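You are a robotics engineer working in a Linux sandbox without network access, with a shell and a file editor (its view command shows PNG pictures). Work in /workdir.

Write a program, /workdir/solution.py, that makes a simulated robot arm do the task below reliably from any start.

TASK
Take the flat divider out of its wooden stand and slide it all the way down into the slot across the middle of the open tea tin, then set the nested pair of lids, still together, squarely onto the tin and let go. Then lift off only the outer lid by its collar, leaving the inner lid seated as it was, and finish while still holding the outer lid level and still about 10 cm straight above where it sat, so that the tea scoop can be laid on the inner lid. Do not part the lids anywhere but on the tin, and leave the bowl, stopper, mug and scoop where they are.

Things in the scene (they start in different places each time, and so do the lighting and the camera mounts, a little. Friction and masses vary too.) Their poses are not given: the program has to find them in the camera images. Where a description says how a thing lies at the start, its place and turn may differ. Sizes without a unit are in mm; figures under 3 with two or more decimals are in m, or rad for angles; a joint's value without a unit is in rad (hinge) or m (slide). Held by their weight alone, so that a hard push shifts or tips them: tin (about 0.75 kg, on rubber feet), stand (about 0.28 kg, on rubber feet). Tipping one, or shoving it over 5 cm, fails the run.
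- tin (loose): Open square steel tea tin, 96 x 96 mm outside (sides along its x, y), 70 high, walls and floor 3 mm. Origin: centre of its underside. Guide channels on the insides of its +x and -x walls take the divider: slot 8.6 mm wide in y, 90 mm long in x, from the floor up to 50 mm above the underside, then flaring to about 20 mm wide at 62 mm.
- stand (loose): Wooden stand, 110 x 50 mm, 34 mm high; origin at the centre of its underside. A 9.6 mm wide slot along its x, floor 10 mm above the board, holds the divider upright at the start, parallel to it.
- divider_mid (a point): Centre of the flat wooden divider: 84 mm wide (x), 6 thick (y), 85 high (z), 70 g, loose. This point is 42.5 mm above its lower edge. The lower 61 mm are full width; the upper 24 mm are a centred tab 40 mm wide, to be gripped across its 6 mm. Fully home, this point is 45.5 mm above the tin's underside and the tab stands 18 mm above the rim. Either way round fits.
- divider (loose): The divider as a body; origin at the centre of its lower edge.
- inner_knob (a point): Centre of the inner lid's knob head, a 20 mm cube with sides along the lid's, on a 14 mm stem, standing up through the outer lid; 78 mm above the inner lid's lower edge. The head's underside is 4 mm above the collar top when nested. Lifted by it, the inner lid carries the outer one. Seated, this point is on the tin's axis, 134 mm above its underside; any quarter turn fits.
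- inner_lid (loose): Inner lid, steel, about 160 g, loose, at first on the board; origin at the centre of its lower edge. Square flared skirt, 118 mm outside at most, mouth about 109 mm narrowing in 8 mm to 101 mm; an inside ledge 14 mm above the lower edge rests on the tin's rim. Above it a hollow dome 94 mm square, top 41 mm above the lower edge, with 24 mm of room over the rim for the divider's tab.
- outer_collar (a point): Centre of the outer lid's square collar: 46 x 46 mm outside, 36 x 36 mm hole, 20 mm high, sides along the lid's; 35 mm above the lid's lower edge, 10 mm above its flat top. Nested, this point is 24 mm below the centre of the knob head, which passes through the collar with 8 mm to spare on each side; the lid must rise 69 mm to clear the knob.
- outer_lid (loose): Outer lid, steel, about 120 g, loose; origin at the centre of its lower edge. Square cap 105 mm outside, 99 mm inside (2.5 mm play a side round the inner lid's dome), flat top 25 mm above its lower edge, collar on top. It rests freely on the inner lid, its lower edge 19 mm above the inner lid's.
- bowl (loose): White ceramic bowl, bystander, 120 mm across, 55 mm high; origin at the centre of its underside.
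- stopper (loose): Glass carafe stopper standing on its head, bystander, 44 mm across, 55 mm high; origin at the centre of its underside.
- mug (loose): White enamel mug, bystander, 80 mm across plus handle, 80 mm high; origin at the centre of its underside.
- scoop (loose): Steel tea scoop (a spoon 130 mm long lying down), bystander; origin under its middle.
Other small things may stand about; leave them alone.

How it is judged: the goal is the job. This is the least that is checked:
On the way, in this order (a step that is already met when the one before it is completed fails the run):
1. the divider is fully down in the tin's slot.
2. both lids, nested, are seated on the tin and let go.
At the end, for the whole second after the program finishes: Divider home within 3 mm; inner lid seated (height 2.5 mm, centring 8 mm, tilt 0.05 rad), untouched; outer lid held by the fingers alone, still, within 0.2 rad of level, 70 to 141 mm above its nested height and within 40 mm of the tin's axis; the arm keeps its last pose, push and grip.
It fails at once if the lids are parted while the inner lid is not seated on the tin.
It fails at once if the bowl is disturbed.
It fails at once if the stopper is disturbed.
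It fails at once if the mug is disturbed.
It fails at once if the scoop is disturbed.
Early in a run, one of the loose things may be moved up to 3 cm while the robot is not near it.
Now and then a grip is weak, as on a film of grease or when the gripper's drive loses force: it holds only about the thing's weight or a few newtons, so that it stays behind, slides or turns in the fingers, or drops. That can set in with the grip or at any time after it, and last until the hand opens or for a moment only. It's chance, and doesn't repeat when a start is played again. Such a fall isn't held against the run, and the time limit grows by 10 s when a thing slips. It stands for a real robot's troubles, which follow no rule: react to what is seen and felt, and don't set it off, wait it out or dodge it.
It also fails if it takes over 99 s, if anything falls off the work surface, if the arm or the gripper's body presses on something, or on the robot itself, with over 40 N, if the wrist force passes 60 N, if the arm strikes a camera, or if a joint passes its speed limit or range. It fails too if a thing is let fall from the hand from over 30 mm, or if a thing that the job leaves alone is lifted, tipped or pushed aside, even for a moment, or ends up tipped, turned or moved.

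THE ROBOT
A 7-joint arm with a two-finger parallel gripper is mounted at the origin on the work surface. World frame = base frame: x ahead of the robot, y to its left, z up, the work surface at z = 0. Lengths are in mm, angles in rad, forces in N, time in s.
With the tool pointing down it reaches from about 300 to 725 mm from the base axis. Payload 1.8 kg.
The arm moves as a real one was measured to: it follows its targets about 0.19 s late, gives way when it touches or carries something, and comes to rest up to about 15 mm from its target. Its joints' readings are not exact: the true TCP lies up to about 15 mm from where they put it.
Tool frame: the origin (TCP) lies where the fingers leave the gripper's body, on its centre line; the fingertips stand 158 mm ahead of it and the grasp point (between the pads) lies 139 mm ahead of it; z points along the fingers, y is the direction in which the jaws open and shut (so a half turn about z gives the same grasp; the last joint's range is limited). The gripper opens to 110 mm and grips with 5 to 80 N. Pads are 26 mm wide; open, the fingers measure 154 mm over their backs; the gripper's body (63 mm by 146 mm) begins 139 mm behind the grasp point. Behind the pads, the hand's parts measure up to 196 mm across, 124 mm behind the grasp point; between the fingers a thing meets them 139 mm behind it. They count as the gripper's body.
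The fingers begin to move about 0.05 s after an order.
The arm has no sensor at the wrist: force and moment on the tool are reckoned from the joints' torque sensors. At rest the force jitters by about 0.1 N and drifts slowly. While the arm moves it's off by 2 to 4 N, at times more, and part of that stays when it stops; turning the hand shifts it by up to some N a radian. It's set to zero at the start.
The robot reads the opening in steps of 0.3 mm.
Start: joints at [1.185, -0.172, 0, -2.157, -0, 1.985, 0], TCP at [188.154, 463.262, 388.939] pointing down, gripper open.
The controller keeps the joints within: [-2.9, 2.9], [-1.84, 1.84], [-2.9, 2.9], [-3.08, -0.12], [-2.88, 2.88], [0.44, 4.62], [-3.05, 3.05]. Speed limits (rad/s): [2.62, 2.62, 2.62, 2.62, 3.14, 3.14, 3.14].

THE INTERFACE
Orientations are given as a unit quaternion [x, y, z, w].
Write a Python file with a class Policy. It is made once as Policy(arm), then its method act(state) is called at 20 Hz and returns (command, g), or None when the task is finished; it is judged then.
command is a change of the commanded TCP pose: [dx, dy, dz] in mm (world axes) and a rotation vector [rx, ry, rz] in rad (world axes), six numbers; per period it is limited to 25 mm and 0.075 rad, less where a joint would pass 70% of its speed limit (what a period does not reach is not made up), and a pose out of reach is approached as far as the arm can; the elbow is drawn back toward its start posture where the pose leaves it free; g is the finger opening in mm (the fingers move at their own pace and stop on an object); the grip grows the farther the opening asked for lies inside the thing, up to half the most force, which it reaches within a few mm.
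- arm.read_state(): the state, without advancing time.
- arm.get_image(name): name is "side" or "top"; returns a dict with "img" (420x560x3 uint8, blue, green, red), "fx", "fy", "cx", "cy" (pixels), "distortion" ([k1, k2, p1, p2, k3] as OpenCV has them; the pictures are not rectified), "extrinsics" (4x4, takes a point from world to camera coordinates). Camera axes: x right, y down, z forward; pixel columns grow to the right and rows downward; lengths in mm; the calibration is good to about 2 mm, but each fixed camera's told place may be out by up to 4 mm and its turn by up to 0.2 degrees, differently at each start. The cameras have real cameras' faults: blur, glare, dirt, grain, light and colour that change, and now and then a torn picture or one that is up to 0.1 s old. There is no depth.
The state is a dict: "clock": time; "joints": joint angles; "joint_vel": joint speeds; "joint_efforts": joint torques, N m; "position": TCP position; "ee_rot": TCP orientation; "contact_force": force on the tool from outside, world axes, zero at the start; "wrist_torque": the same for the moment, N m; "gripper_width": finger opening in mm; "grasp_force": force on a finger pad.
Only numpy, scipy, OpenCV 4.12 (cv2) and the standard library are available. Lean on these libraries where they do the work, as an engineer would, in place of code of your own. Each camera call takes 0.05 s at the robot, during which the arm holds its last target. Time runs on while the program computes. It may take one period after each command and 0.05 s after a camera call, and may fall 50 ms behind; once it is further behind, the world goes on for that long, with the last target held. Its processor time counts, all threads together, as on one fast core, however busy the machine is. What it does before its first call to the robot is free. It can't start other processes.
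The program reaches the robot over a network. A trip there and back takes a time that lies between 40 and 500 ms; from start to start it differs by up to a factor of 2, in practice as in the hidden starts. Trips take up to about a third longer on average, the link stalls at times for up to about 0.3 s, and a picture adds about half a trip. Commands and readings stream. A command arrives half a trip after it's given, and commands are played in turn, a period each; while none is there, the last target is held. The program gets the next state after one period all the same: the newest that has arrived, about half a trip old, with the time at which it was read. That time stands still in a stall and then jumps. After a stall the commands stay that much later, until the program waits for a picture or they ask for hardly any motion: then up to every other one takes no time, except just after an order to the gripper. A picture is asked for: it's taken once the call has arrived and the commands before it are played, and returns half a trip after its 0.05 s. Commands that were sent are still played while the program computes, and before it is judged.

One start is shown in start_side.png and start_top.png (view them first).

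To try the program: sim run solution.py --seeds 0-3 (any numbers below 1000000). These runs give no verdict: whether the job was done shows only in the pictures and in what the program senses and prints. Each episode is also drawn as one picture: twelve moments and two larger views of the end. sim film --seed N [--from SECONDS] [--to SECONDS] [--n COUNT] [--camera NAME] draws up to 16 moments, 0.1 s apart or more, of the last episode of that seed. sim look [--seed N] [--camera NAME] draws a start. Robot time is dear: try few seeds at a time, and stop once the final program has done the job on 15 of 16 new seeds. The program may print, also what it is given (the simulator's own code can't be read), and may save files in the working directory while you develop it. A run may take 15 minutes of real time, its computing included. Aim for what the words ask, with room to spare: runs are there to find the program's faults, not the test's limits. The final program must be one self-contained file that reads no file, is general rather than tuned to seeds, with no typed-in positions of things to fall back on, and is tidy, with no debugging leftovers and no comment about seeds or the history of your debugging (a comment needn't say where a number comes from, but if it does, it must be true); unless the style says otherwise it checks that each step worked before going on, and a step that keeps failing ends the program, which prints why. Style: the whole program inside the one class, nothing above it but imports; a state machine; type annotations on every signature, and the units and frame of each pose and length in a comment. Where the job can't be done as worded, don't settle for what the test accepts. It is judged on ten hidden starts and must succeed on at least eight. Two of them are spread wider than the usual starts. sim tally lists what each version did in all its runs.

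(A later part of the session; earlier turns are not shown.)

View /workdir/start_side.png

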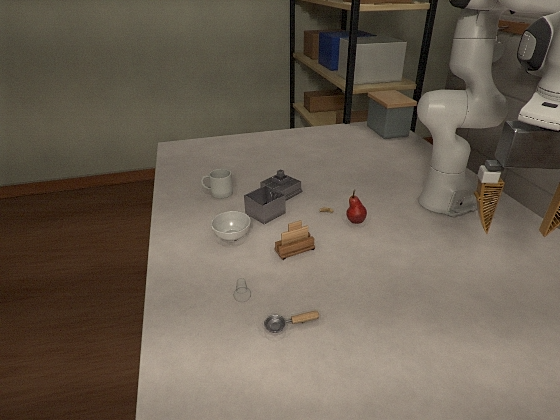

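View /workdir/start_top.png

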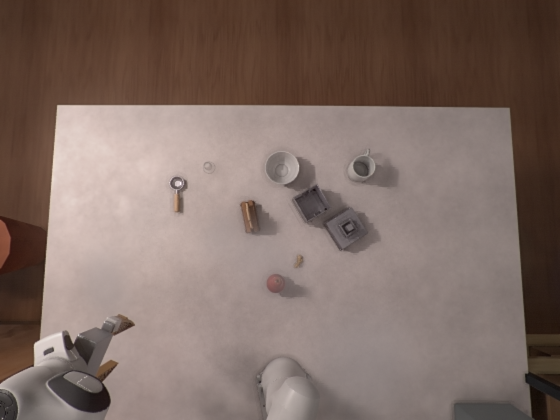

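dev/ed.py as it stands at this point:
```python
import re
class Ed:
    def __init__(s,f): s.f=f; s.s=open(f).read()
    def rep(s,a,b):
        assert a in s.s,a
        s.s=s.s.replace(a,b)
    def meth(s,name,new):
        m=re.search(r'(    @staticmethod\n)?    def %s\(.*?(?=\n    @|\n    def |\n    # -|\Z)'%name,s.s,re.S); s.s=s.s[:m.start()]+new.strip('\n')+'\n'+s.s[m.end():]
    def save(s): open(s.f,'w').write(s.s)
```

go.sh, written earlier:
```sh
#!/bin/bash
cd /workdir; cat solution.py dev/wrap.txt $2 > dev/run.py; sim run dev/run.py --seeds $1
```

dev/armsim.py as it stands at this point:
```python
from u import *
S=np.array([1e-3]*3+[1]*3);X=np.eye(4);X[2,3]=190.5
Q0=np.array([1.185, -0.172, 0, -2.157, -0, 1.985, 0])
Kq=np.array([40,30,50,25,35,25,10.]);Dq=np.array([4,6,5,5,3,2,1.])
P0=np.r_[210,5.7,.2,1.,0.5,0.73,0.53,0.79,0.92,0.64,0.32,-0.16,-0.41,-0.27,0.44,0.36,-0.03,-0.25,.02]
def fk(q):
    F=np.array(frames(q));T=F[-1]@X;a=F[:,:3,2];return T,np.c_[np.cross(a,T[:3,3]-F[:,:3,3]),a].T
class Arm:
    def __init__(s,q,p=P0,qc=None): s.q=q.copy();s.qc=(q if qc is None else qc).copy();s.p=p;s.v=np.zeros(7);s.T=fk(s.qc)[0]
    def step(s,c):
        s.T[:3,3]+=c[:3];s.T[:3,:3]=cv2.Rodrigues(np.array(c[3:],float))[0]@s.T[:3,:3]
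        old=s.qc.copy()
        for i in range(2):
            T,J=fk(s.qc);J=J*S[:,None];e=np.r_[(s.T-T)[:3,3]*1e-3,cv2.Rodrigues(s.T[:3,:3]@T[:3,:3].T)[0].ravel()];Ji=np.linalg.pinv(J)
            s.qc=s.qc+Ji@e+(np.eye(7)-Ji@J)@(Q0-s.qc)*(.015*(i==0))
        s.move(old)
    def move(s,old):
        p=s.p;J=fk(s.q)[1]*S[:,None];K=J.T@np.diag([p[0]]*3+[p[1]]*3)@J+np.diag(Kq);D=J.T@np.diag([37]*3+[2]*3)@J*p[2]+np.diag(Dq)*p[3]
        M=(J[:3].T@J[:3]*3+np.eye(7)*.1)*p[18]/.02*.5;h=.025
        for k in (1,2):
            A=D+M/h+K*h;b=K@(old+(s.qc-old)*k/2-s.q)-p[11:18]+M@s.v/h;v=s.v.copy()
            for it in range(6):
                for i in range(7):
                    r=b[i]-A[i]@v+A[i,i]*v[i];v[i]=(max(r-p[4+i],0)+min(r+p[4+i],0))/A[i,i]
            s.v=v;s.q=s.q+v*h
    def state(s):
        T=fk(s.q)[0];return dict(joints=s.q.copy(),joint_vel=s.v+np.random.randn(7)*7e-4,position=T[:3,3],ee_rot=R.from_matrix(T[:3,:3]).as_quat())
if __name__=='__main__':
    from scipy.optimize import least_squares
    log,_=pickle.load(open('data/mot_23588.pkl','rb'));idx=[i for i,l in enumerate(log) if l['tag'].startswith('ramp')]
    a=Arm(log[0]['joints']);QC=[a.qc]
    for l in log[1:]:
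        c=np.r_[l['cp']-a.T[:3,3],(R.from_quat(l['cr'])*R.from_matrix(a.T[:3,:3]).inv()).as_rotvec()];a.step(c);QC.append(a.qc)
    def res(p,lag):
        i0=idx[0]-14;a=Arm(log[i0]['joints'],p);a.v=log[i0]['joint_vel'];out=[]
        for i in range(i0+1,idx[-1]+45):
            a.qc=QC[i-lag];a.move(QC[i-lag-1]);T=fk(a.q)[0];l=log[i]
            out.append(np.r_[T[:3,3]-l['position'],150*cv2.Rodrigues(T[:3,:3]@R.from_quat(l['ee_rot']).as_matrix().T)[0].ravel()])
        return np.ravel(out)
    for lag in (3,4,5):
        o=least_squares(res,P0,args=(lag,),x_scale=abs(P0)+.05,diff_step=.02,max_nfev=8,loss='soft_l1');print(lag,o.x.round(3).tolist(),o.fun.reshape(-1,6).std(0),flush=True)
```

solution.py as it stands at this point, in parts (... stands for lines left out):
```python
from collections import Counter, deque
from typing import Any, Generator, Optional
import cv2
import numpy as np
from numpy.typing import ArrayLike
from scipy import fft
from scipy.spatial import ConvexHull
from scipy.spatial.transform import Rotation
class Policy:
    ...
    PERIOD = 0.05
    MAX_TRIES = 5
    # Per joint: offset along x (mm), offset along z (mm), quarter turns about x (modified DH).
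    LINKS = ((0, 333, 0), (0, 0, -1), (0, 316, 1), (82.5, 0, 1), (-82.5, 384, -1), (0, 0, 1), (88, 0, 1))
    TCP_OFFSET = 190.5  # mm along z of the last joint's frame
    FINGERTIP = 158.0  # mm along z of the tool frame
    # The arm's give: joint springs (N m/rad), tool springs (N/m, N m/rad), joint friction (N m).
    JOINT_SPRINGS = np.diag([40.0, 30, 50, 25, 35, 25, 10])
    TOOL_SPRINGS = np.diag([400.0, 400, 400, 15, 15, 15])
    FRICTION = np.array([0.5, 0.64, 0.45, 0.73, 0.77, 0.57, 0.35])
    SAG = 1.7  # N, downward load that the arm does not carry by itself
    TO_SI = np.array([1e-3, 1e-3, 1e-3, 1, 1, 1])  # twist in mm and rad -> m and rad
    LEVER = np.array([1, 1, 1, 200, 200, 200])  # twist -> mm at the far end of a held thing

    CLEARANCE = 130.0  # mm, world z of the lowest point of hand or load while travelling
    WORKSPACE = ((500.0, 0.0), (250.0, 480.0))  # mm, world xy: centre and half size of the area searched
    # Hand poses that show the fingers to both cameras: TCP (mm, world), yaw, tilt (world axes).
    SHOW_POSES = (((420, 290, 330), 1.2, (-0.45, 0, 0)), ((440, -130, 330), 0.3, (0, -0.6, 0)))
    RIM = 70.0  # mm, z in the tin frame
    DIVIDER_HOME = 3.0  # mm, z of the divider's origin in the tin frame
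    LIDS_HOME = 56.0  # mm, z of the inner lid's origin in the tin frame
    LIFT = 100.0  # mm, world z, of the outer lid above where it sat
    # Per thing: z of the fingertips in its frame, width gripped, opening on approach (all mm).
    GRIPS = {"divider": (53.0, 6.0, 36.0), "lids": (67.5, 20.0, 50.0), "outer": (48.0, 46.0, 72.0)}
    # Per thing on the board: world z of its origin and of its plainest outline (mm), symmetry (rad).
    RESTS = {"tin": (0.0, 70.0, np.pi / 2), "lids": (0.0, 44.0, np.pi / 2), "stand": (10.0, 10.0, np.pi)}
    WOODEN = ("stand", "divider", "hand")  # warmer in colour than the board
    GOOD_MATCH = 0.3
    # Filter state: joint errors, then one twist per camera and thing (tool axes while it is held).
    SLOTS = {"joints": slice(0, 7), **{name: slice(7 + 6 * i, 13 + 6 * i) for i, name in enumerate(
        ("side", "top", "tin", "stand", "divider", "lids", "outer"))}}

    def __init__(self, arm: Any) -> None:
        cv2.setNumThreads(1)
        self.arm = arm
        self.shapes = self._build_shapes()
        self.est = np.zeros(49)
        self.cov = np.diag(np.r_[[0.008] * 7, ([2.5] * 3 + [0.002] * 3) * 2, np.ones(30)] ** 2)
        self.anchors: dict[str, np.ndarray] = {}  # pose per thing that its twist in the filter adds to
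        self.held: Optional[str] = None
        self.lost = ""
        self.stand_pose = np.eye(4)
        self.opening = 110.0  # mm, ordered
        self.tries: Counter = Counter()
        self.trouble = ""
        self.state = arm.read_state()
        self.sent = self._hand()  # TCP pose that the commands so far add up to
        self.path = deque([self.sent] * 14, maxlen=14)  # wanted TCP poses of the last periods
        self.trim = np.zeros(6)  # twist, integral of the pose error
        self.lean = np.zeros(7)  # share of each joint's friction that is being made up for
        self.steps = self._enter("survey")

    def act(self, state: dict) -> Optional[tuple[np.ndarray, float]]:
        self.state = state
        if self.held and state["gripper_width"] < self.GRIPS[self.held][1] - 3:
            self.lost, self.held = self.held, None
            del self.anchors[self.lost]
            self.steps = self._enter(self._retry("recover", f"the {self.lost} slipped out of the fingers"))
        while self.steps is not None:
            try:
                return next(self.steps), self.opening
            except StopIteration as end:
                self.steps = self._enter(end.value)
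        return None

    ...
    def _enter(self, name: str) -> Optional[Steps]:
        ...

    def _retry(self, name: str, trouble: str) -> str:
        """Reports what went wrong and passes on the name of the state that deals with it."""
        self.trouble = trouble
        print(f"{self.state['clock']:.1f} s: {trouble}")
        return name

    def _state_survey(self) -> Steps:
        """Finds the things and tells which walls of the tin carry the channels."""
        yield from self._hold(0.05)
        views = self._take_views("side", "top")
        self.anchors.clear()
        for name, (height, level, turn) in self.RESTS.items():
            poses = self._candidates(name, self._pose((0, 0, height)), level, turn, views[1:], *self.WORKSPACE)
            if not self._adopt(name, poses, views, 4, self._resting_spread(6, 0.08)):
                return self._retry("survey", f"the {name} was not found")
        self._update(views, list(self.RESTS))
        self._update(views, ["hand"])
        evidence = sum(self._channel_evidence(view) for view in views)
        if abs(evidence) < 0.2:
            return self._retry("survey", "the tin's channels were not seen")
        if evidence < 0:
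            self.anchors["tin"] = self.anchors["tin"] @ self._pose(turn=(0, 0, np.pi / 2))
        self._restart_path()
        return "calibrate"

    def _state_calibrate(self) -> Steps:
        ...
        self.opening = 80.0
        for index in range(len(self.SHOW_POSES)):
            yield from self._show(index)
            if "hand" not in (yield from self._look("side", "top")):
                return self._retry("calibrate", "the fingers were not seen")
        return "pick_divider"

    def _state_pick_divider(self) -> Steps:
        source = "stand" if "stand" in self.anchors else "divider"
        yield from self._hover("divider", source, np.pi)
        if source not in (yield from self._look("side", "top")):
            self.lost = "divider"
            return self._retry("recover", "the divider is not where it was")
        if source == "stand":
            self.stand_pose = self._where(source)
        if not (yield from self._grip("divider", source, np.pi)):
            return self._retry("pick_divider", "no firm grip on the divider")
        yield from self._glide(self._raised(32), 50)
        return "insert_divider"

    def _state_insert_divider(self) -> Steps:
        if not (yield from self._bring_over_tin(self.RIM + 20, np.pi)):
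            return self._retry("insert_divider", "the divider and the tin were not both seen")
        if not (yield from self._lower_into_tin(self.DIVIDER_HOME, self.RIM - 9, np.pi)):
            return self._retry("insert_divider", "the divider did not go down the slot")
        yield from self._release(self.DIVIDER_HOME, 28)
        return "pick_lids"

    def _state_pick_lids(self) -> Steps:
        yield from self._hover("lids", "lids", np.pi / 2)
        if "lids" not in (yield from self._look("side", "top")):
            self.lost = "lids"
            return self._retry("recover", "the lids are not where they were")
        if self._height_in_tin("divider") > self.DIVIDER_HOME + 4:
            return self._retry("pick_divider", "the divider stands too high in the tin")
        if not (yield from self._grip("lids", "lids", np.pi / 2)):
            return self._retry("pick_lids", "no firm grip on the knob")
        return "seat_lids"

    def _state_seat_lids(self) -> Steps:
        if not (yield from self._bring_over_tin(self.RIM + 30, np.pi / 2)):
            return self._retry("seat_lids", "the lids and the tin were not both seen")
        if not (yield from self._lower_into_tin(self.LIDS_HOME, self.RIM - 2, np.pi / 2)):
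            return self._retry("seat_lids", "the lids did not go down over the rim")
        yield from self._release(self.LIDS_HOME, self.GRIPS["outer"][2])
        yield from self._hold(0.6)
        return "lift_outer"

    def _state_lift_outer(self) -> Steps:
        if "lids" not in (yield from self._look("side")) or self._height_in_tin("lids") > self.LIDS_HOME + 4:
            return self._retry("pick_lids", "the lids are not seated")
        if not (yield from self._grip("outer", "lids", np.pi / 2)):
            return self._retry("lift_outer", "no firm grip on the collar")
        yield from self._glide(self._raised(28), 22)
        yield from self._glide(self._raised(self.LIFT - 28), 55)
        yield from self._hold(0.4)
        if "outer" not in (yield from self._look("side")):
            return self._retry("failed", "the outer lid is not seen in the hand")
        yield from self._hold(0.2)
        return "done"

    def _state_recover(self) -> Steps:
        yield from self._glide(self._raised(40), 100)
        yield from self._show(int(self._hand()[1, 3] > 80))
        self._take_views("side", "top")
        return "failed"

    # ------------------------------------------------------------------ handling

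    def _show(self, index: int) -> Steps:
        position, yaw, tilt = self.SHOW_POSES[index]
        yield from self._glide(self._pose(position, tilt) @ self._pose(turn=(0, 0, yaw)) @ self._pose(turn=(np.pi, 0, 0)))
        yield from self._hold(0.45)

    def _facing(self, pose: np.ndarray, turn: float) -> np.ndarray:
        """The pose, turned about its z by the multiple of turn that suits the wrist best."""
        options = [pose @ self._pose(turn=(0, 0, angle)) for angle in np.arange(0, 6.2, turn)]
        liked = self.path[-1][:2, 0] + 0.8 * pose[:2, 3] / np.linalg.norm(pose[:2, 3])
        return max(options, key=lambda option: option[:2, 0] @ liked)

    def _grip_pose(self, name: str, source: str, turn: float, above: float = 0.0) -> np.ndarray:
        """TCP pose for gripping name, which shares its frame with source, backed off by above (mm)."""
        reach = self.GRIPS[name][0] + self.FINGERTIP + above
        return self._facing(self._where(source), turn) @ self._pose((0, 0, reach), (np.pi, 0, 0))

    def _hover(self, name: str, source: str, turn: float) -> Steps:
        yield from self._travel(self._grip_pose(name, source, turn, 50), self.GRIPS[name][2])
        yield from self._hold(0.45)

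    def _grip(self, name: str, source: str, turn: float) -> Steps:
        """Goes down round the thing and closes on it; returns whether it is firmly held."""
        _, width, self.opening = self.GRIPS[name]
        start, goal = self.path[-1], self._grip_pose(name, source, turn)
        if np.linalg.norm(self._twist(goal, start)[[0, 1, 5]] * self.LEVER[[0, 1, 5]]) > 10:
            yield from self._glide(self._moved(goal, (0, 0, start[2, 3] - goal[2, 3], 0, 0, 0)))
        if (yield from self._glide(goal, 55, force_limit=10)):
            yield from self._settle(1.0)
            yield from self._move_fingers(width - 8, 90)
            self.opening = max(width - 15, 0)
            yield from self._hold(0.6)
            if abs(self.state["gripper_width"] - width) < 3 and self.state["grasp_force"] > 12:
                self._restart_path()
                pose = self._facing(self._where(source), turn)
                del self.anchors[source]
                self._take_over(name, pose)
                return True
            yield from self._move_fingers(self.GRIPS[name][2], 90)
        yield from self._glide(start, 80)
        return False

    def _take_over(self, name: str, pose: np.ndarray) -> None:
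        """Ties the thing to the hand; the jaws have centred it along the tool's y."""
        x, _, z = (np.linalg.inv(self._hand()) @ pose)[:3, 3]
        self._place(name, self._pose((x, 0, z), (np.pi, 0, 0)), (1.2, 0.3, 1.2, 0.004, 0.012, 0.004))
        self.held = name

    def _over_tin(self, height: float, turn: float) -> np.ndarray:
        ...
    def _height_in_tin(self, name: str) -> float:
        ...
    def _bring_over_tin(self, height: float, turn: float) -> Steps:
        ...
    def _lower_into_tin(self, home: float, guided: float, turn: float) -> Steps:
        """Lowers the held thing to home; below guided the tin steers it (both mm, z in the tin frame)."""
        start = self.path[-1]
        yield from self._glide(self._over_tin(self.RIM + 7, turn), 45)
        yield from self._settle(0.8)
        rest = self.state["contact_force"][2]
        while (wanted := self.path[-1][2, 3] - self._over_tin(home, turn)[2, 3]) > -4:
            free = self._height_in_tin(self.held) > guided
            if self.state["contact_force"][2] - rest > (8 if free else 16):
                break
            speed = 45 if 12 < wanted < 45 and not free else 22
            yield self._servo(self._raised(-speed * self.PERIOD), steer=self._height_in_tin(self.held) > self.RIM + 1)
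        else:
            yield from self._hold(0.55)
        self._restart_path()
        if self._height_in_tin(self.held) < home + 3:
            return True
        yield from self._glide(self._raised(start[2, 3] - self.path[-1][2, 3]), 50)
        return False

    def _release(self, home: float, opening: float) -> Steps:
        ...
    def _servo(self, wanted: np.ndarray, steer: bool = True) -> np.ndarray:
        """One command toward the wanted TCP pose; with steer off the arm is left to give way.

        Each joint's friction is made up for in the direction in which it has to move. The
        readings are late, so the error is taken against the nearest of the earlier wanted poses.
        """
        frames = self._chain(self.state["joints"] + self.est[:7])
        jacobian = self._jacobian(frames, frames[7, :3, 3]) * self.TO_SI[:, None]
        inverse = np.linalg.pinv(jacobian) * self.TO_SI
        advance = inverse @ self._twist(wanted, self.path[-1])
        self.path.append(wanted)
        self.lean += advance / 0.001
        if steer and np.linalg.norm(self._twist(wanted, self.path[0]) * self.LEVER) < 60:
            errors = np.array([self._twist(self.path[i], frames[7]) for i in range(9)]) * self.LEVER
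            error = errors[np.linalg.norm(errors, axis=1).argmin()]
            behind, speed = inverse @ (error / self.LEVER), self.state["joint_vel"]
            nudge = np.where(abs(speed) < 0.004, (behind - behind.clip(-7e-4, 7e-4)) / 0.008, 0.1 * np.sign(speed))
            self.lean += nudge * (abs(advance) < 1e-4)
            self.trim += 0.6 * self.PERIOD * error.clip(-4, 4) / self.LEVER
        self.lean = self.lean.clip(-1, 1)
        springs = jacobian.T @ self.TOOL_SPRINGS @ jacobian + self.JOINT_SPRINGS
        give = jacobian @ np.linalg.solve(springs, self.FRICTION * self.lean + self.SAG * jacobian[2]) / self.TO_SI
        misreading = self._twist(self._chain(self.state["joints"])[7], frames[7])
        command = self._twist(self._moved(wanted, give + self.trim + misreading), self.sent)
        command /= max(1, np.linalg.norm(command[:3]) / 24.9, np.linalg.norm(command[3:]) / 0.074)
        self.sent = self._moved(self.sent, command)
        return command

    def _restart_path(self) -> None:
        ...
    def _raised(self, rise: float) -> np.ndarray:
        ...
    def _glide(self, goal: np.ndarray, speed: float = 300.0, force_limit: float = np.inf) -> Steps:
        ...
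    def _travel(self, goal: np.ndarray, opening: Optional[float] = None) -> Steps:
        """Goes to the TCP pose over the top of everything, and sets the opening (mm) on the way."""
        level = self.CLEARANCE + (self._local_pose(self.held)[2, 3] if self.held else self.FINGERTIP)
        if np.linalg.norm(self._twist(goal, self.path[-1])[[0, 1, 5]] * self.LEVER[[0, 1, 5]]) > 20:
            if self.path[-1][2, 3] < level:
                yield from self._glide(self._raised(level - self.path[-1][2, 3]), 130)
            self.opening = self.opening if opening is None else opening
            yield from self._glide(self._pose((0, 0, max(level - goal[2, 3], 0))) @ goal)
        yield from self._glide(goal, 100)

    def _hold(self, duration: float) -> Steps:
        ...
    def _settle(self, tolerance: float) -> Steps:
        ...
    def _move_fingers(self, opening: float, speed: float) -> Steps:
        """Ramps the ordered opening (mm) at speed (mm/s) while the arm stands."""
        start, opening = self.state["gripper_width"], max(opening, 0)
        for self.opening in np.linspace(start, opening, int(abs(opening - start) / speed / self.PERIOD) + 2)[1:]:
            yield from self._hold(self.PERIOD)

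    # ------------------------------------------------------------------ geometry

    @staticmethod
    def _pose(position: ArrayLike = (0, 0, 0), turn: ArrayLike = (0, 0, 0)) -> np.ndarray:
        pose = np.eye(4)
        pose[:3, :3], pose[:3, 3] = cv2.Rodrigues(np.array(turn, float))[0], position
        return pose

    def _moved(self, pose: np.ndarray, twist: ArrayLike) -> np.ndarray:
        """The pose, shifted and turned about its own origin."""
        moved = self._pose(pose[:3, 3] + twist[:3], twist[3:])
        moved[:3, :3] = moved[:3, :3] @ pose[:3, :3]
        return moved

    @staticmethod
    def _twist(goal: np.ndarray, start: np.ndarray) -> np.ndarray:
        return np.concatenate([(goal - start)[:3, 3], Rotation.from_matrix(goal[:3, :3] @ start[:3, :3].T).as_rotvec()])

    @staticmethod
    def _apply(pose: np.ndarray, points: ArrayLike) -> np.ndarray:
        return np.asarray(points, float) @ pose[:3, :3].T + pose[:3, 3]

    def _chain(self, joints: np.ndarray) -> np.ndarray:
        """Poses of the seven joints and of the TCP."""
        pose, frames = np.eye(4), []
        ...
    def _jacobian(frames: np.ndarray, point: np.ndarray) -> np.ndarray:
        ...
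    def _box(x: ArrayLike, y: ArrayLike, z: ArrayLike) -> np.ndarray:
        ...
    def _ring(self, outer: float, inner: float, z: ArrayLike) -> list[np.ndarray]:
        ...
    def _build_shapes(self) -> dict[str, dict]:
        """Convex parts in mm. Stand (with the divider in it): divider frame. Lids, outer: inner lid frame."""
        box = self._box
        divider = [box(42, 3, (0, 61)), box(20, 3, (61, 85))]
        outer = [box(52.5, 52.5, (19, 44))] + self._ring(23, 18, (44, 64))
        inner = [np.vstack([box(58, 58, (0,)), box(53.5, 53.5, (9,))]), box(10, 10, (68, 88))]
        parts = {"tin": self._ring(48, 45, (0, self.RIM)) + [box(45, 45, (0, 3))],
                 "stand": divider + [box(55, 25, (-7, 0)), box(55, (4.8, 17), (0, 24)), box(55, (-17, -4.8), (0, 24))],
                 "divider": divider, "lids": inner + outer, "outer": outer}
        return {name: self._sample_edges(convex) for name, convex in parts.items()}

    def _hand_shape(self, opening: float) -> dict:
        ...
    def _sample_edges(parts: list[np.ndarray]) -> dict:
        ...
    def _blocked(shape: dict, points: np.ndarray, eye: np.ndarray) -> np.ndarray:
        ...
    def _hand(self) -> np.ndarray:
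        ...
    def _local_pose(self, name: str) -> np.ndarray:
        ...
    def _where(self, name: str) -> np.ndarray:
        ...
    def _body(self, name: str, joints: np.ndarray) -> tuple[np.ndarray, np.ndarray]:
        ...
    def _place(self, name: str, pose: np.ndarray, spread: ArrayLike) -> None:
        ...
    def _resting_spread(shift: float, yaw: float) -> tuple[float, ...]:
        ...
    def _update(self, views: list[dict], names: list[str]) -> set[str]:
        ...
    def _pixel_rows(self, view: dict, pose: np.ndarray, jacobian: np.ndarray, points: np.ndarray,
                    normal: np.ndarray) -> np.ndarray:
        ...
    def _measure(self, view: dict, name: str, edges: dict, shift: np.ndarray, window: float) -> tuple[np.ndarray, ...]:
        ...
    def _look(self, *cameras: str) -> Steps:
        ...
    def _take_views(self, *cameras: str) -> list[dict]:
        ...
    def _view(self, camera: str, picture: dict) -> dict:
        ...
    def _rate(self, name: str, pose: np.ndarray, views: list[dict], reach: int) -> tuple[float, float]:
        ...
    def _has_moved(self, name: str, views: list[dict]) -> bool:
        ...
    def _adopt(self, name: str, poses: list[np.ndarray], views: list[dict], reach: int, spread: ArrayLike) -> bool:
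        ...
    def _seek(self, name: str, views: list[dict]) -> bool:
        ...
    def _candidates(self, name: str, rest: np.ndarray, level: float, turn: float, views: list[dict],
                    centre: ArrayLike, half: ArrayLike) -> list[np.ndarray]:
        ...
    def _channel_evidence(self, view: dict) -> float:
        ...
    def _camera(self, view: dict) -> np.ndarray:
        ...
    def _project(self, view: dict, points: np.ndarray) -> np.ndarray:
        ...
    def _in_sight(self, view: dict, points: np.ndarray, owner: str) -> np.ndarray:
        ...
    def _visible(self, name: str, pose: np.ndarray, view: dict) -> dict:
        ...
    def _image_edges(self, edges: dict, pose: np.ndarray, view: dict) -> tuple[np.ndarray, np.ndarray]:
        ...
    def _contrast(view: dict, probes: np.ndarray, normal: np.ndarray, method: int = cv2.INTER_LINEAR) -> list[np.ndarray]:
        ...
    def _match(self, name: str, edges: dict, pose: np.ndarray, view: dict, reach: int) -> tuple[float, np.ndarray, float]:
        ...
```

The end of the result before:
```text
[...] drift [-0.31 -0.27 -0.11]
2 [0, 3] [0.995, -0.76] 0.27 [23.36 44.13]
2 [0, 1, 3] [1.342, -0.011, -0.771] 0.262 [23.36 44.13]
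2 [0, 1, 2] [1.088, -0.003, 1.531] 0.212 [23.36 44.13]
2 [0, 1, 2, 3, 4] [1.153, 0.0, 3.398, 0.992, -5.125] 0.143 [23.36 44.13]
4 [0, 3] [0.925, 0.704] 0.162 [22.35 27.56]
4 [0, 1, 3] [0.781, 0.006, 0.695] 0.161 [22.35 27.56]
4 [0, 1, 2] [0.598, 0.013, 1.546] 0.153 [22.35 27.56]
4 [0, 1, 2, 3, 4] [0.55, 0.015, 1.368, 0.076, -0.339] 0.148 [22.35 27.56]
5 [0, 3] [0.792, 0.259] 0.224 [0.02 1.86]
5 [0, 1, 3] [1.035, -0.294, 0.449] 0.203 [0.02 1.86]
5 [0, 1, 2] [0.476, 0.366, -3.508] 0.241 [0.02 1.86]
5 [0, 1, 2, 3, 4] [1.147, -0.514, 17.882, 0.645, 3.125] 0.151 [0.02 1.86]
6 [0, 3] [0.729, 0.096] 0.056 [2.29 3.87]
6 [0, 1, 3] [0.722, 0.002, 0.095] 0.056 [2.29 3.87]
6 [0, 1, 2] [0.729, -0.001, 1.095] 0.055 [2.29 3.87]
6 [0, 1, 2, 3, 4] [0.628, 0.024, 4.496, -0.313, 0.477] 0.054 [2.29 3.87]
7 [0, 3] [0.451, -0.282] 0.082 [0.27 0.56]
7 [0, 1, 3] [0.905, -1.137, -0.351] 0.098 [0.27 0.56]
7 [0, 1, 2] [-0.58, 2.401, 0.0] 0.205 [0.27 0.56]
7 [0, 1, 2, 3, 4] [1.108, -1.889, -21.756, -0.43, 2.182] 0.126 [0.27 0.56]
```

```bash
cd /workdir/dev; python3 - <<'E'
from ed import *
e=Ed('../solution.py')
e.rep("[0.5, 0.64, 0.45, 0.73, 0.77, 0.57, 0.35]","[0.48, 1.0, 0.48, 0.88, 0.74, 0.68, 0.35]")
e.rep("    SAG = 1.7  # N, downward load that the arm does not carry by itself\n",'''    LOADS = {None: 1.7, "divider": 2.4, "lids": 4.45, "outer": 2.9}  # N under which the arm sags, by thing held
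    ELBOW_PULL = 0.3  # 1/s, rate at which the controller draws joint 3 back to zero
    G = dict(ki=.6, ff=.001, fb=.008, mv=.1, db=7e-4, gate=1e-4, dr=1)
''')
e.rep("self.SAG *","self.LOADS[self.held] *")
e.rep('''        self.path.append(wanted)
''','''        swing = np.linalg.svd(jacobian)[2][6]
        advance -= swing / swing[2] * self.state["joints"][2] * self.ELBOW_PULL * self.PERIOD * self.G['dr']
        self.path.append(wanted)
''')
e.rep("advance / 0.001","advance / self.G['ff']");e.rep("clip(-7e-4, 7e-4)) / 0.008, 0.1 *","clip(-self.G['db'], self.G['db'])) / self.G['fb'], self.G['mv'] *");e.rep("< 1e-4)","< self.G['gate'])");e.rep("+= 0.6 * self","+= self.G['ki'] * self")
e.save()
e=Ed('armsim.py');e.rep("(Q0-s.qc)*(.015*(i==0))","(-s.qc*np.eye(7)[2])*(.03*(i==0))");e.save()
E
cd ..; cat > dev/ctl2.py <<'E'
from armsim import *
from collections import deque
from multiprocessing import Pool
sys.path.insert(0,'.');import solution
F=np.array([0.52,1.05,0.5,0.92,0.8,0.72,0.37])
def trial(a):
    g,seed=a;r=np.random.default_rng(seed);np.random.seed(seed)
    p=np.r_[400,15,1,1,F*r.uniform(.85,1.15,7),np.array([0,-.8,0,.7,0,.1,0])+r.normal(0,.1,7),.04]
    arm=Arm(Q0,p);q=deque([np.zeros(6)]*r.integers(5,9));arm.read_state=lambda:dict(arm.state(),contact_force=np.zeros(3),clock=0)
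    P=solution.Policy(arm);P.G=dict(P.G,**g);P.FRICTION=P.FRICTION*g.get('f',1)
    def run(gen):
        L=[]
        for c in gen:
            q.append(c);arm.step(q.popleft());P.state=arm.read_state();L.append((fk(arm.q)[0]-P.path[-1])[:3]@[0,0,200,1])
        return np.linalg.norm(np.array(L)[:,:2],axis=1)
    st=lambda n:(P._servo(P.path[-1]) for i in range(n))
    o=[]
    for k in range(2):
        G=np.eye(4);G[:3,:3]=(R.from_euler('z',r.uniform(-.7,.7))*R.from_euler('x',np.pi)).as_matrix();G[:3,3]=r.uniform(400,620),r.uniform(-330,330),330
        run(P._glide(G));run(P._glide(P._raised(-35),100));a=run(st(18))[-1];run(P._glide(P._raised(-30),50));b=run(st(24))
        c=run(P._servo(P._raised(-1.1),False) for i in range(35));run(P._hold(1.2));P._restart_path();d=run(P._glide(P._raised(45),25))
        o.append([a,b[10],b[-1],c.max(),d.max()])
    return o
if __name__=='__main__':
  with Pool(4) as P:
    for ch in eval(sys.argv[1]):
        o=np.concatenate(P.map(trial,[(ch,s) for s in range(16)]));print(ch,o.mean(0),o.max(0),flush=True)
E
export OMP_NUM_THREADS=1 OPENBLAS_NUM_THREADS=1; time python3 dev/ctl2.py "[{},dict(dr=0),dict(ki=1.),dict(ki=1.4),dict(ff=.0004),dict(ff=.003),dict(mv=0),dict(mv=.25),dict(fb=.02),dict(gate=1),dict(f=.85),dict(f=1.1)]"
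```

```text
{} [1.28 0.45 0.35 0.53 1.13] [4.29 2.24 1.37 5.13 3.78]
{'dr': 0} [1.86 0.9  0.73 1.19 1.31] [3.99 2.2  1.62 2.89 2.78]
{'ki': 1.0} [1.32 0.48 0.4  0.54 1.06] [4.02 1.05 1.07 1.51 1.99]
{'ki': 1.4} [1.36 0.71 0.5  0.65 0.95] [4.66 1.56 1.1  2.22 1.78]
{'ff': 0.0004} [1.33 0.48 0.42 0.49 1.03] [3.89 2.54 2.04 2.01 2.14]
{'ff': 0.003} [1.4  0.49 0.36 0.53 1.3 ] [4.59 2.16 1.08 3.66 3.76]
{'mv': 0} [1.25 0.49 0.37 0.54 1.13] [4.3  2.23 1.37 5.11 3.82]
{'mv': 0.25} [1.21 0.44 0.35 0.53 1.13] [4.28 2.24 1.37 5.13 3.79]
{'fb': 0.02} [1.24 0.46 0.39 0.42 1.03] [4.3  2.23 1.51 1.51 2.  ]
{'gate': 1} [1.28 0.43 0.32 0.39 1.02] [3.95 0.88 0.96 1.23 2.01]
{'f': 0.85} [1.91 0.54 0.45 0.5  1.64] [4.47 2.33 1.44 1.39 2.9 ]
{'f': 1.1} [1.1  0.49 0.41 0.5  1.04] [4.37 2.22 1.47 1.47 1.47]

real	1m38.740s
user	6m7.120s
sys	0m0.362s
```

```bash
cd /workdir/dev; python3 - <<'E'
from ed import *
e=Ed('../solution.py')
e.rep("    G = dict(ki=.6, ff=.001, fb=.008, mv=.1, db=7e-4, gate=1e-4, dr=1)\n","")
e.rep(" * self.G['dr']","");e.rep("self.G['ff']","0.001");e.rep("self.G['ki']","0.9")
i=e.s.index("            behind, speed =");j=e.s.index("            self.trim +=")
e.s=e.s[:i]+'''            behind, stuck = inverse @ (error / self.LEVER), abs(self.state["joint_vel"]) < 0.004
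            self.lean += stuck * (behind - behind.clip(-7e-4, 7e-4)) / 0.012
'''+e.s[j:]
e.rep('"lids", "outer"))}}','"lids", "inner", "outer"))}}')
e.rep("np.zeros(49)","np.zeros(55)");e.rep("np.ones(30)","np.ones(36)")
e.rep('''inner = [np.vstack([box(58, 58, (0,)), box(53.5, 53.5, (9,))]), box(10, 10, (68, 88))]''','''inner = [np.vstack([box(58, 58, (0,)), box(53.5, 53.5, (9,))]), box(10, 10, (68, 88))]
        dome = [box(53.5, 53.5, (9, 17)), box(47, 47, (17, 41)), box(7, 7, (41, 68))]''')
e.rep('"outer": outer}','"inner": inner + dome, "outer": outer}')
e.rep("Lids, outer: inner lid frame","All lids: inner lid frame")
e.rep('state["gripper_width"] < self.GRIPS[self.held][1] - 3:','state["gripper_width"] < self.grip_width / 2:')
e.rep("        self.opening = 110.0  # mm, ordered\n","        self.opening = 110.0  # mm, ordered\n        self.grip_width = 0.0  # mm, read when the held thing was gripped\n")
e.meth('_state_pick_divider','''
    def _state_pick_divider(self) -> Steps:
        source = "stand" if "stand" in self.anchors else "divider"
        yield from self._hover("divider", source, np.pi)
        if source not in (yield from self._look("side", "top")):
            return self._lose("divider", "the divider is not where it was")
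        if source == "stand":
            self.stand_pose = self._where(source)
        if not (yield from self._pick("divider", source, np.pi)):
            return self._retry("pick_divider", "no firm grip on the divider")
        return "insert_divider"
''')
e.meth('_state_pick_lids','''
    def _state_pick_lids(self) -> Steps:
        yield from self._hover("lids", "lids", np.pi / 2)
        if "lids" not in (yield from self._look("side", "top")):
            return self._lose("lids", "the lids are not where they were")
        if "divider" in self.anchors and self._height_in_tin("divider") > self.DIVIDER_HOME + 4:
            return self._retry("pick_divider", "the divider stands too high in the tin")
        self.anchors.pop("divider", None)
        if not (yield from self._pick("lids", "lids", np.pi / 2)):
            return self._retry("pick_lids", "no firm grip on the knob")
        return "seat_lids"
''')
e.meth('_state_seat_lids','''
    def _state_seat_lids(self) -> Steps:
        if not (yield from self._bring_over_tin(self.RIM + 30, np.pi / 2)):
            return self._retry("seat_lids", "the lids and the tin were not both seen")
        if not (yield from self._lower_into_tin(self.LIDS_HOME, self.RIM - 2, np.pi / 2)):
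            return self._retry("seat_lids", "the lids did not go down over the rim")
        yield from self._release(self.GRIPS["outer"][2])
        yield from self._hold(0.6)
        return "check_lids"

    def _state_check_lids(self) -> Steps:
        """The lids may be parted only once they are seen seated."""
        if "lids" not in (yield from self._look("side")):
            return self._lose("lids", "the lids are not on the tin")
        seat = self._where("lids")
        if abs(self._height_in_tin("lids") - self.LIDS_HOME) > 4 or self._tilt(seat) > 0.05:
            return self._retry("pick_lids", "the lids are not seated")
        del self.anchors["lids"]
        for name in ("inner", "outer"):
            self._place(name, seat, self.SEATED)
        return "lift_outer"
''')
e.meth('_state_lift_outer','''
    def _state_lift_outer(self) -> Steps:
        if not (yield from self._pick("outer", "outer", np.pi / 2)):
            return self._retry("lift_outer", "no firm grip on the collar")
        yield from self._glide(self._raised(self.LIFT - self.TEST_LIFT), 50)
        yield from self._hold(0.5)
        seen = yield from self._look("side")
        if "outer" not in seen or "inner" not in seen:
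            return self._retry("failed", "the parted lids are not both seen")
        if self._grip_failing():
            yield from self._glide(self._raised(-self.LIFT), 50, force_limit=10)
            yield from self._release(self.GRIPS["outer"][2])
            return self._retry("lift_outer", "the outer lid is not held firmly")
        yield from self._hold(0.1)
        return "done"
''')
e.meth('_state_recover','''
    def _state_recover(self) -> Steps:
        """Finds a thing that was lost and goes back to picking it up."""
        if self.lost == "outer":
            self.opening = self.GRIPS["outer"][2]
            yield from self._glide(self._raised(10), 50)
            yield from self._hold(0.6)
            self._place("outer", self._where("inner"), self.SEATED)
            return "lift_outer" if "outer" in (yield from self._look("side")) else "failed"
        yield from self._glide(self._raised(max(self.SHOW_POSES[0][0][2] - self.path[-1][2, 3], 10)), 130)
        self.opening = 80.0
        yield from self._show(int(self.path[-1][1, 3] > 80))
        views = self._take_views("side", "top")
        tin = self._where("tin")
        if self.lost == "lids":
            poses = self._candidates("lids", np.eye(4), *self.RESTS["lids"][1:], views, *self.WORKSPACE)
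            found = self._adopt("lids", poses + [tin @ self._pose((0, 0, self.LIDS_HOME))], views, 1, (5, 5, 1, 0.02, 0.02, 0.08))
        else:
            poses = [self.stand_pose, tin @ self._pose((0, 0, self.DIVIDER_HOME))]
            found = self._adopt("divider", poses, views, 2, (4, 2, 1, 0.08, 0.02, 0.02))
        if not found:
            return self._retry("recover", f"the {self.lost} cannot be found in a pose to pick up")
        self._update(views, [self.lost])
        return "pick_" + self.lost
''')
e.rep('''            self.lost, self.held = self.held, None
            del self.anchors[self.lost]
            self.steps = self._enter(self._retry("recover", f"the {self.lost} slipped out of the fingers"))
''','''            self.steps = self._enter(self._lose(self.held, f"the {self.held} slipped out of the fingers"))
''')
e.rep('''    def _state_survey''','''    def _lose(self, name: str, trouble: str) -> str:
        """Forgets where a thing is and calls for the search for it."""
        self.lost, self.held = name, None
        for body in (name, "stand"):
            self.anchors.pop(body, None)
        return self._retry("recover", trouble)

    def _state_survey''')
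e.meth('_grip','''
    def _pick(self, name: str, source: str, turn: float) -> Steps:
        """Grips the thing and lifts it a little; if it does not come along firmly it is put back."""
        if not (yield from self._grip(name, source, turn)):
            return False
        start = self.path[-1]
        yield from self._glide(self._raised(self.TEST_LIFT), 25)
        yield from self._hold(0.3)
        yield from self._look("side")
        if not self._grip_failing():
            return True
        yield from self._glide(self._raised(start[2, 3] - self.path[-1][2, 3]), 30)
        yield from self._hold(0.3)
        self.est[self.SLOTS[name]], self.anchors[name] = 0, self.in_hand
        yield from self._release(self.GRIPS[name][2])
        return False

    def _grip(self, name: str, source: str, turn: float) -> Steps:
        """Goes down round the thing and closes on it; returns whether it is firmly between the pads."""
        _, width, self.opening = self.GRIPS[name]
        start, goal = self.path[-1], self._grip_pose(name, source, turn)
        if np.linalg.norm(self._twist(goal, start)[[0, 1, 5]] * self.LEVER[[0, 1, 5]]) > 10:
            yield from self._glide(self._moved(goal, (0, 0, start[2, 3] - goal[2, 3], 0, 0, 0)))
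        if (yield from self._glide(goal, 55, force_limit=10)):
            yield from self._settle((2.0, 1.2, 1.5))
            yield from self._move_fingers(width - 15, 90)
            yield from self._hold(0.55)
            self.grip_width = self.state["gripper_width"]
            if max(width - 5, 2) < self.grip_width < width + 2 and self.state["grasp_force"] > self.FIRM:
                self._restart_path()
                self._take_over(name, source, turn)
                return True
            yield from self._move_fingers(self.GRIPS[name][2], 90)
        yield from self._glide(start, 80)
        return False

    def _grip_failing(self) -> bool:
        """Whether the pads press weakly or the held thing has slid or turned between them."""
        slip = self._twist(self._local_pose(self.held), self.in_hand)
        return self.state["grasp_force"] < self.FIRM or slip[2] > 4 or abs(slip[4]) > 0.08
''')
e.meth('_take_over','''
    def _take_over(self, name: str, source: str, turn: float) -> None:
        """Ties the thing to the hand; the jaws have centred it along the tool's y."""
        x, _, z = (np.linalg.inv(self._hand()) @ self._where(source))[:3, 3]
        del self.anchors[source]
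        self.held, self.in_hand = name, self._pose((x, 0, z), (np.pi, 0, 0))
        self._place(name, self.in_hand, (1.2, 0.3, 1.2, 0.004, 0.012, 0.004))
''')
e.rep("_take_over(self, name: str, source: str, turn: float)","_take_over(self, name: str, source: str)");e.rep("_take_over(name, source, turn)","_take_over(name, source)")
e.meth('_release','''
    def _release(self, opening: float) -> Steps:
        """Takes the load off the arm and lets go of the thing, which is taken to sit level."""
        name, pose = self.held, self._where(self.held)
        self.held, self.lean[:] = None, 0
        self._place(name, self._pose(pose[:3, 3], (0, 0, np.arctan2(pose[1, 0], pose[0, 0]))), self.SEATED)
        self._restart_path()
        yield from self._hold(0.15)
        yield from self._move_fingers(opening, 70)
''')
e.rep("self._release(self.DIVIDER_HOME, 28)","self._release(28)")
e.meth('_settle','''
    def _settle(self, tolerance: ArrayLike) -> Steps:
        """Steers until the spot just ahead of the fingertips is within tolerance (mm, tool axes) of its goal."""
        calm = 0
        for _ in range(50):
            miss = self.path[-1][:3, :3].T @ (self.path[-1] - self._hand())[:3] @ (0, 0, 185, 1)
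            calm = calm + 1 if (abs(miss) < tolerance).all() else 0
            if calm == 3:
                return
            yield self._servo(self.path[-1])
''')
e.rep("self._settle(0.8)","self._settle((1.0, 1.5, 4.0))")
e.meth('_hold','''
    def _hold(self, duration: float, steer: bool = False) -> Steps:
        for _ in range(round(duration / self.PERIOD)):
            yield self._servo(self.path[-1], steer)
''')
e.rep("self._hold(0.45)","self._hold(0.45, steer=True)")
e.rep('''    @staticmethod
    def _apply''','''    @staticmethod
    def _tilt(pose: np.ndarray) -> float:
        return float(np.arccos(pose[2, 2].clip(-1, 1)))

    @staticmethod
    def _apply''')
e.rep("    # Per thing: z of",'''    TEST_LIFT = 15.0  # mm, world z, at which a new grip is checked
    FIRM = 15.0  # N on a pad
    SEATED = (1.5, 1.5, 2.0, 0.015, 0.015, 0.015)  # deviations of the twist of a thing just set down
    # Per thing: z of''')
e.rep("        self.stand_pose = np.eye(4)\n","        self.stand_pose = np.eye(4)  # of the divider as it stood in the stand\n        self.in_hand = np.eye(4)  # pose of the held thing when it was gripped, tool frame\n")
e.rep("self._glide(self._raised(level - self.path[-1][2, 3]), 130)","self._glide(self._raised(level - self.path[-1][2, 3]), 100)")
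e.save()
e=Ed('wrap.txt');e.rep("s,home,op","s,op");e.rep("(home,op)","(op)");e.save()
E
rm ../data/r_*; time ./go.sh 0-2,4-6
```

```text
seed 0: ran (45.98 s, 0.72 s of it while the program computed)
  peaks (forces smoothed over 0.04 s; joint_speed as a share of its limit): {'wrist_N': 5.76, 'joint_speed': 0.53}
  printed:
    0.0 >> survey
    0.5 >> calibrate
       seek tin [  0.06 187.19] True [  2.   -18.     0.03  -0.    -0.    -0.03]
    6.8 >> pick_divider
       settle 0.90 [-1.46 -0.69  0.7 ]
       inhand divider [ 0.08 -0.02  0.79  0.   -0.39  0.01] ['divider', 'hand', 'lids', 'tin']
    13.0 >> insert_divider
       inhand divider [-0.5   0.08  0.17 -0.05 -1.06 -0.05] ['divider', 'hand', 'lids', 'tin']
       settle 0.39 [ 1.24  0.96 -0.04]
       release [ 0.12 -0.39  2.85  0.07 -0.05 -0.09] [ 3.31 -8.56  5.56]
    21.7 >> pick_lids
       settle 1.40 [-1.36  0.2  -0.34]
       inhand lids [ 0.09  0.02 -0.06  0.03 -0.03 -0.08] ['hand', 'lids', 'tin']
    30.5 >> seat_lids
       inhand lids [-0.24  0.03  0.11  0.02  0.93 -0.15] ['hand', 'lids', 'tin']
       settle 0.40 [0.84 0.33 0.19]
       release [ 1.78  0.53 57.75  0.28 -0.38 -0.05] [-0.65 -0.47  0.93]
    38.3 >> check_lids
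    38.6 >> lift_outer
       settle 0.46 [-0.    0.39  0.63]
       inhand outer [ 0.3  -0.04  0.3   0.01 -0.29 -0.2 ] ['hand', 'inner', 'outer', 'tin']
       inhand outer [ 0.42  0.03  0.27  0.04 -0.47 -0.13] ['hand', 'inner', 'outer', 'tin']
    44.5 >> done
    Done: divider home, inner lid seated, outer lid held above it.
    tag 67798
seed 1: ran (60.51 s, 1.18 s of it while the program computed)
  peaks (forces smoothed over 0.04 s; joint_speed as a share of its limit): {'wrist_N': 3.81, 'joint_speed': 0.5}
  printed:
    0.0 >> survey
    0.6 >> calibrate
       seek tin [  0.1  156.63] True [ 22.   -14.     0.01  -0.     0.    -0.  ]
    7.0 >> pick_divider
       settle 0.34 [0.48 0.29 0.9 ]
       seek tin [ 0.44 56.09] True [-2.   -6.   -0.03  0.    0.    0.04]
       seek lids [ 0.26 71.62] False [0. 0. 0. 0. 0. 0.]
       inhand divider [ 0.16 -0.06  1.21  0.07  0.03 -0.01] ['divider', 'hand', 'tin']
       seek lids [ 0.27 71.62] False [0. 0. 0. 0. 0. 0.]
       inhand divider [ 0.09 -0.08  1.44  0.18  0.03 -0.03] ['divider', 'hand', 'tin']
       seek lids [ 0.26 72.32] False [0. 0. 0. 0. 0. 0.]
       inhand divider [ 0.06 -0.08  1.57  0.28  0.04 -0.05] ['divider', 'hand', 'tin']
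    14.2 >> insert_divider
    15.1 s: the divider slipped out of the fingers
    15.1 >> recover
    17.7 >> pick_divider
       settle 0.35 [0.72 0.29 1.41]
       seek lids [ 0.25 76.34] False [0. 0. 0. 0. 0. 0.]
       inhand divider [ 0.35 -0.02  0.62  0.04  0.17 -0.03] ['divider', 'hand', 'tin']
       seek lids [ 0.25 75.44] False [0. 0. 0. 0. 0. 0.]
       inhand divider [ 0.34 -0.02  0.82  0.08  0.2  -0.07] ['divider', 'hand', 'tin']
       seek lids [ 0.25 75.44] False [0. 0. 0. 0. 0. 0.]
       inhand divider [ 0.32 -0.01  0.95  0.12  0.22 -0.11] ['divider', 'hand', 'tin']
    24.8 >> insert_divider
       inhand divider [ 0.31 -0.04  0.95  0.08  0.26 -0.12] ['divider', 'hand', 'lids', 'tin']
       settle 0.85 [ 0.19 -1.38 -0.61]
       release [ 0.45 -0.56  2.79 -0.15 -0.22 -0.02] [-3.93  0.31  3.78]
    33.7 >> pick_lids
       settle 0.40 [1.47 1.16 0.69]
       inhand lids [-0.31  0.04  0.07  0.21  0.83 -0.01] ['hand', 'lids', 'tin']
    40.5 >> seat_lids
       inhand lids [-0.33  0.06  0.27  0.43  1.19 -0.06] ['hand', 'lids', 'tin']
       settle 1.70 [ 0.02 -1.36 -1.63]
       release [ 0.44 -0.7  56.16 -0.17 -0.27 -0.1 ] [-2.86 -0.6  -0.08]
    49.2 >> check_lids
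    49.5 >> lift_outer
       settle 1.05 [0.12 1.24 1.49]
    52.6 s: no firm grip on the collar
    52.6 >> lift_outer
       settle 0.89 [ 0.59  1.01 -0.62]
       inhand outer [ 0.85  0.07 -0.16  0.2  -0.57 -0.01] ['hand', 'inner', 'outer', 'tin']
       inhand outer [ 1.06  0.11 -0.29  0.39 -0.89 -0.03] ['hand', 'inner', 'outer', 'tin']
    59.0 >> done
    Done: divider home, inner lid seated, outer lid held above it.
    tag 85720
seed 2: ran (71.04 s, 1.03 s of it while the program computed)
  peaks (forces smoothed over 0.04 s; joint_speed as a share of its limit): {'wrist_N': 4.32, 'joint_speed': 0.47}
  printed:
    0.0 >> survey
    0.7 >> calibrate
       seek tin [  0.1  176.27] True [14.   10.   -0.   -0.    0.    0.06]
    7.4 >> pick_divider
       settle 0.40 [ 1.03 -0.25  1.18]
    13.4 s: no firm grip on the divider
    13.4 >> pick_divider
       settle 1.05 [-1.15 -0.1   0.47]
       inhand divider [-0.54  0.04 -0.79  0.   -0.14  0.02] ['divider', 'hand', 'lids', 'tin']
    19.0 >> insert_divider
       inhand divider [-0.72  0.09 -1.53 -0.05 -0.27  0.04] ['divider', 'hand', 'lids', 'tin']
       settle 1.04 [0.86 0.95 0.13]
       release [ 0.49  1.4   3.93  0.11 -0.2   0.17] [-4.05 -3.4   3.8 ]
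    27.7 >> pick_lids
       settle 0.45 [ 1.5  -0.74  0.78]
       inhand lids [ 0.01  0.02 -1.01 -0.22 -0.02  0.06] ['hand', 'lids', 'tin']
    34.7 >> seat_lids
       inhand lids [ 0.12  0.03 -1.07  0.07  0.05  0.02] ['hand', 'lids', 'tin']
       settle 0.74 [ 0.09 -1.47  0.92]
       release [ 1.27 -0.05 58.53  0.   -0.41 -0.  ] [-3.53 -0.69  0.37]
    42.8 >> check_lids
       seek lids [ 0.24 97.32] True [0. 0. 0. 0. 0. 0.]
    43.7 s: the lids are not seated
    43.7 >> pick_lids
       settle 0.39 [-0.03  0.11  1.45]
       inhand lids [-0.24  0.08 -1.54  0.28 -0.15  0.02] ['hand', 'lids', 'tin']
    49.4 >> seat_lids
       inhand lids [-0.29  0.09 -1.45  0.26 -0.68 -0.04] ['hand', 'lids', 'tin']
       settle 0.40 [-0.01 -0.11  1.95]
    54.1 s: the lids did not go down over the rim
    54.1 >> seat_lids
       inhand lids [-0.33  0.1  -1.27  0.33 -0.78 -0.07] ['hand', 'lids', 'tin']
       settle 1.07 [ 0.11 -0.07  1.49]
    59.1 s: the lids did not go down over the rim
    59.1 >> seat_lids
       inhand lids [-0.3   0.11 -1.17  0.38 -0.97 -0.09] ['hand', 'lids', 'tin']
       settle 1.12 [-0.03  0.32  0.76]
    64.3 s: the lids did not go down over the rim
    64.3 >> seat_lids
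       inhand lids [-0.29  0.12 -1.1   0.39 -1.11 -0.1 ] ['hand', 'lids', 'tin']
       settle 1.14 [-0.38 -0.28  0.71]
    69.5 s: the lids did not go down over the rim
    69.5 >> seat_lids
    Giving up: the lids did not go down over the rim.
    tag 25639
seed 4: ran (54.12 s, 0.96 s of it while the program computed)
  peaks (forces smoothed over 0.04 s; joint_speed as a share of its limit): {'wrist_N': 4.55, 'joint_speed': 0.53}
  printed:
    0.0 >> survey
    0.8 >> calibrate
       seek tin [  0.23 160.21] True [ 18.   -10.     0.02  -0.     0.    -0.02]
    7.9 >> pick_divider
       settle 0.39 [ 1.33 -0.4   0.89]
    14.1 s: no firm grip on the divider
    14.1 >> pick_divider
       settle 1.01 [-0.13 -0.39  0.37]
       inhand divider [-0.21  0.02 -0.36 -0.01  0.09  0.03] ['divider', 'hand', 'lids', 'tin']
    19.8 >> insert_divider
       inhand divider [-0.28  0.05 -1.01 -0.05 -0.04  0.05] ['divider', 'hand', 'lids', 'tin']
       settle 1.20 [ 1.03  0.82 -0.56]
       release [ 0.92  1.31  3.93  0.12 -0.34  0.16] [1.6  5.92 5.19]
    28.5 >> pick_lids
       settle 0.40 [0.35 0.68 1.2 ]
       inhand lids [-0.26  0.12 -0.62  0.27 -0.2  -0.01] ['hand', 'lids', 'tin']
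    35.6 >> seat_lids
       inhand lids [-0.51  0.13 -0.77  0.42 -0.14 -0.04] ['hand', 'lids', 'tin']
       settle 1.29 [-0.72 -0.81 -0.34]
       release [ 0.82 -0.73 57.1  -0.12 -0.31 -0.1 ] [1.8  4.45 2.1 ]
    44.2 >> check_lids
       seek lids [ 0.26 99.59] False [0. 0. 0. 0. 0. 0.]
       seek lids [ 0.25 99.59] False [0. 0. 0. 0. 0. 0.]
       seek lids [ 0.27 99.59] True [0. 0. 6. 0. 0. 0.]
    45.8 >> lift_outer
       settle 1.19 [-0.43  1.21 -0.16]
       inhand outer [-0.5  -0.02  0.96 -0.05 -0.15 -0.14] ['hand', 'inner', 'outer', 'tin']
       inhand outer [-0.33 -0.03  1.5  -0.17 -0.55 -0.23] ['hand', 'inner', 'outer', 'tin']
    52.6 >> done
    Done: divider home, inner lid seated, outer lid held above it.
    tag 00508
seed 5: ran (48.21 s, 1.05 s of it while the program computed)
  peaks (forces smoothed over 0.04 s; joint_speed as a share of its limit): {'wrist_N': 4.16, 'joint_speed': 0.41}
  printed:
    0.0 >> survey
    0.5 >> calibrate
       seek tin [  0.13 179.29] True [-26.    10.     0.01  -0.     0.    -0.  ]
    6.9 >> pick_divider
       settle 1.00 [-1.66  0.22  0.63]
       inhand divider [ 0.43 -0.08  1.37  0.01  0.06  0.09] ['divider', 'hand', 'lids', 'tin']
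    13.9 >> insert_divider
       inhand divider [-0.15 -0.02 -0.53  0.    0.46  0.13] ['divider', 'hand', 'lids', 'tin']
       settle 0.75 [-0.29  1.25 -0.62]
       release [ 0.98  0.7   3.77  0.22 -0.3   0.07] [ 4.01 -2.91  4.24]
    22.4 >> pick_lids
       seek divider [ 0.46 76.  ] True [0. 0. 0. 0. 0. 0.]
       seek divider [ 0.46 77.1 ] True [0. 0. 0. 0. 0. 0.]
       seek divider [ 0.45 77.12] True [0. 0. 0. 0. 0. 0.]
       settle 0.44 [ 0.45 -0.34  1.14]
       inhand lids [-0.54  0.07 -0.47  0.17  0.15 -0.  ] ['lids', 'tin']
    31.8 >> seat_lids
       inhand lids [-1.65  0.08 -0.65  0.58 -0.03  0.09] ['hand', 'lids', 'tin']
       settle 0.34 [0.82 0.38 0.84]
       release [ 1.89  0.45 57.33  0.27 -0.35 -0.05] [ 2.03 -3.09  0.32]
    40.4 >> check_lids
    40.9 >> lift_outer
       settle 0.45 [-0.38  0.55  1.23]
       inhand outer [ 0.45 -0.03 -0.58 -0.49  0.77  0.17] ['hand', 'inner', 'outer', 'tin']
       inhand outer [ 0.45 -0.02 -0.58 -0.64  0.97  0.13] ['hand', 'inner', 'outer', 'tin']
    46.8 >> done
    Done: divider home, inner lid seated, outer lid held above it.
    tag 78192
seed 6: ran (47.77 s, 1.05 s of it while the program computed)
  peaks (forces smoothed over 0.04 s; joint_speed as a share of its limit): {'wrist_N': 4.25, 'joint_speed': 0.49}
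  printed:
    0.0 >> survey
    0.6 >> calibrate
       seek tin [  0.11 177.24] True [22.   -2.   -0.01 -0.   -0.   -0.01]
       seek tin [  0.31 177.07] True [0. 0. 0. 0. 0. 0.]
    8.1 >> pick_divider
       settle 1.05 [-1.73  0.08  0.7 ]
       inhand divider [-0.2  -0.06  1.07  0.06  0.58 -0.03] ['divider', 'hand', 'lids', 'tin']
    15.1 >> insert_divider
       inhand divider [-0.72 -0.02  0.95  0.07  0.43 -0.09] ['divider', 'hand', 'lids', 'tin']
       settle 0.71 [0.29 0.96 1.01]
       release [-0.66  0.11  1.81  0.18  0.02  0.01] [-1.3  -3.95  3.52]
    23.2 >> pick_lids
       settle 0.35 [ 0.67 -0.75  1.29]
       inhand lids [-0.24  0.03 -0.37  0.34 -0.01  0.07] ['hand', 'lids', 'tin']
    30.7 >> seat_lids
       inhand lids [-0.52  0.04  0.01  0.46 -0.18  0.14] ['hand', 'lids', 'tin']
       settle 0.59 [0.64 0.04 1.73]
       release [ 1.28  0.1  56.45  0.14 -0.37 -0.02] [ 0.94 -4.45 -1.05]
    39.1 >> check_lids
    39.5 >> lift_outer
       settle 0.80 [-0.41  0.9   0.41]
       inhand outer [-0.08 -0.01  0.28 -0.09  0.47 -0.01] ['hand', 'inner', 'outer', 'tin']
       seek inner [ 0.33 91.72] True [0. 0. 6. 0. 0. 0.]
       inhand outer [-0.12 -0.    0.07 -0.12  0.34  0.01] ['hand', 'inner', 'outer', 'tin']
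       inhand outer [-0.1  -0.   -0.04 -0.15  0.29  0.03] ['hand', 'inner', 'outer', 'tin']
    46.3 >> done
    Done: divider home, inner lid seated, outer lid held above it.
    tag 69306
seed 0 drawn, picture: /workdir/pics/film_23_0.png
seed 1 drawn, picture: /workdir/pics/film_23_1.png
seed 2 drawn, picture: /workdir/pics/film_23_2.png
seed 4 drawn, picture: /workdir/pics/film_23_4.png
seed 5 drawn, picture: /workdir/pics/film_23_5.png
seed 6 drawn, picture: /workdir/pics/film_23_6.png
6 run

real	5m31.802s
user	0m0.136s
sys	0m0.024s
```

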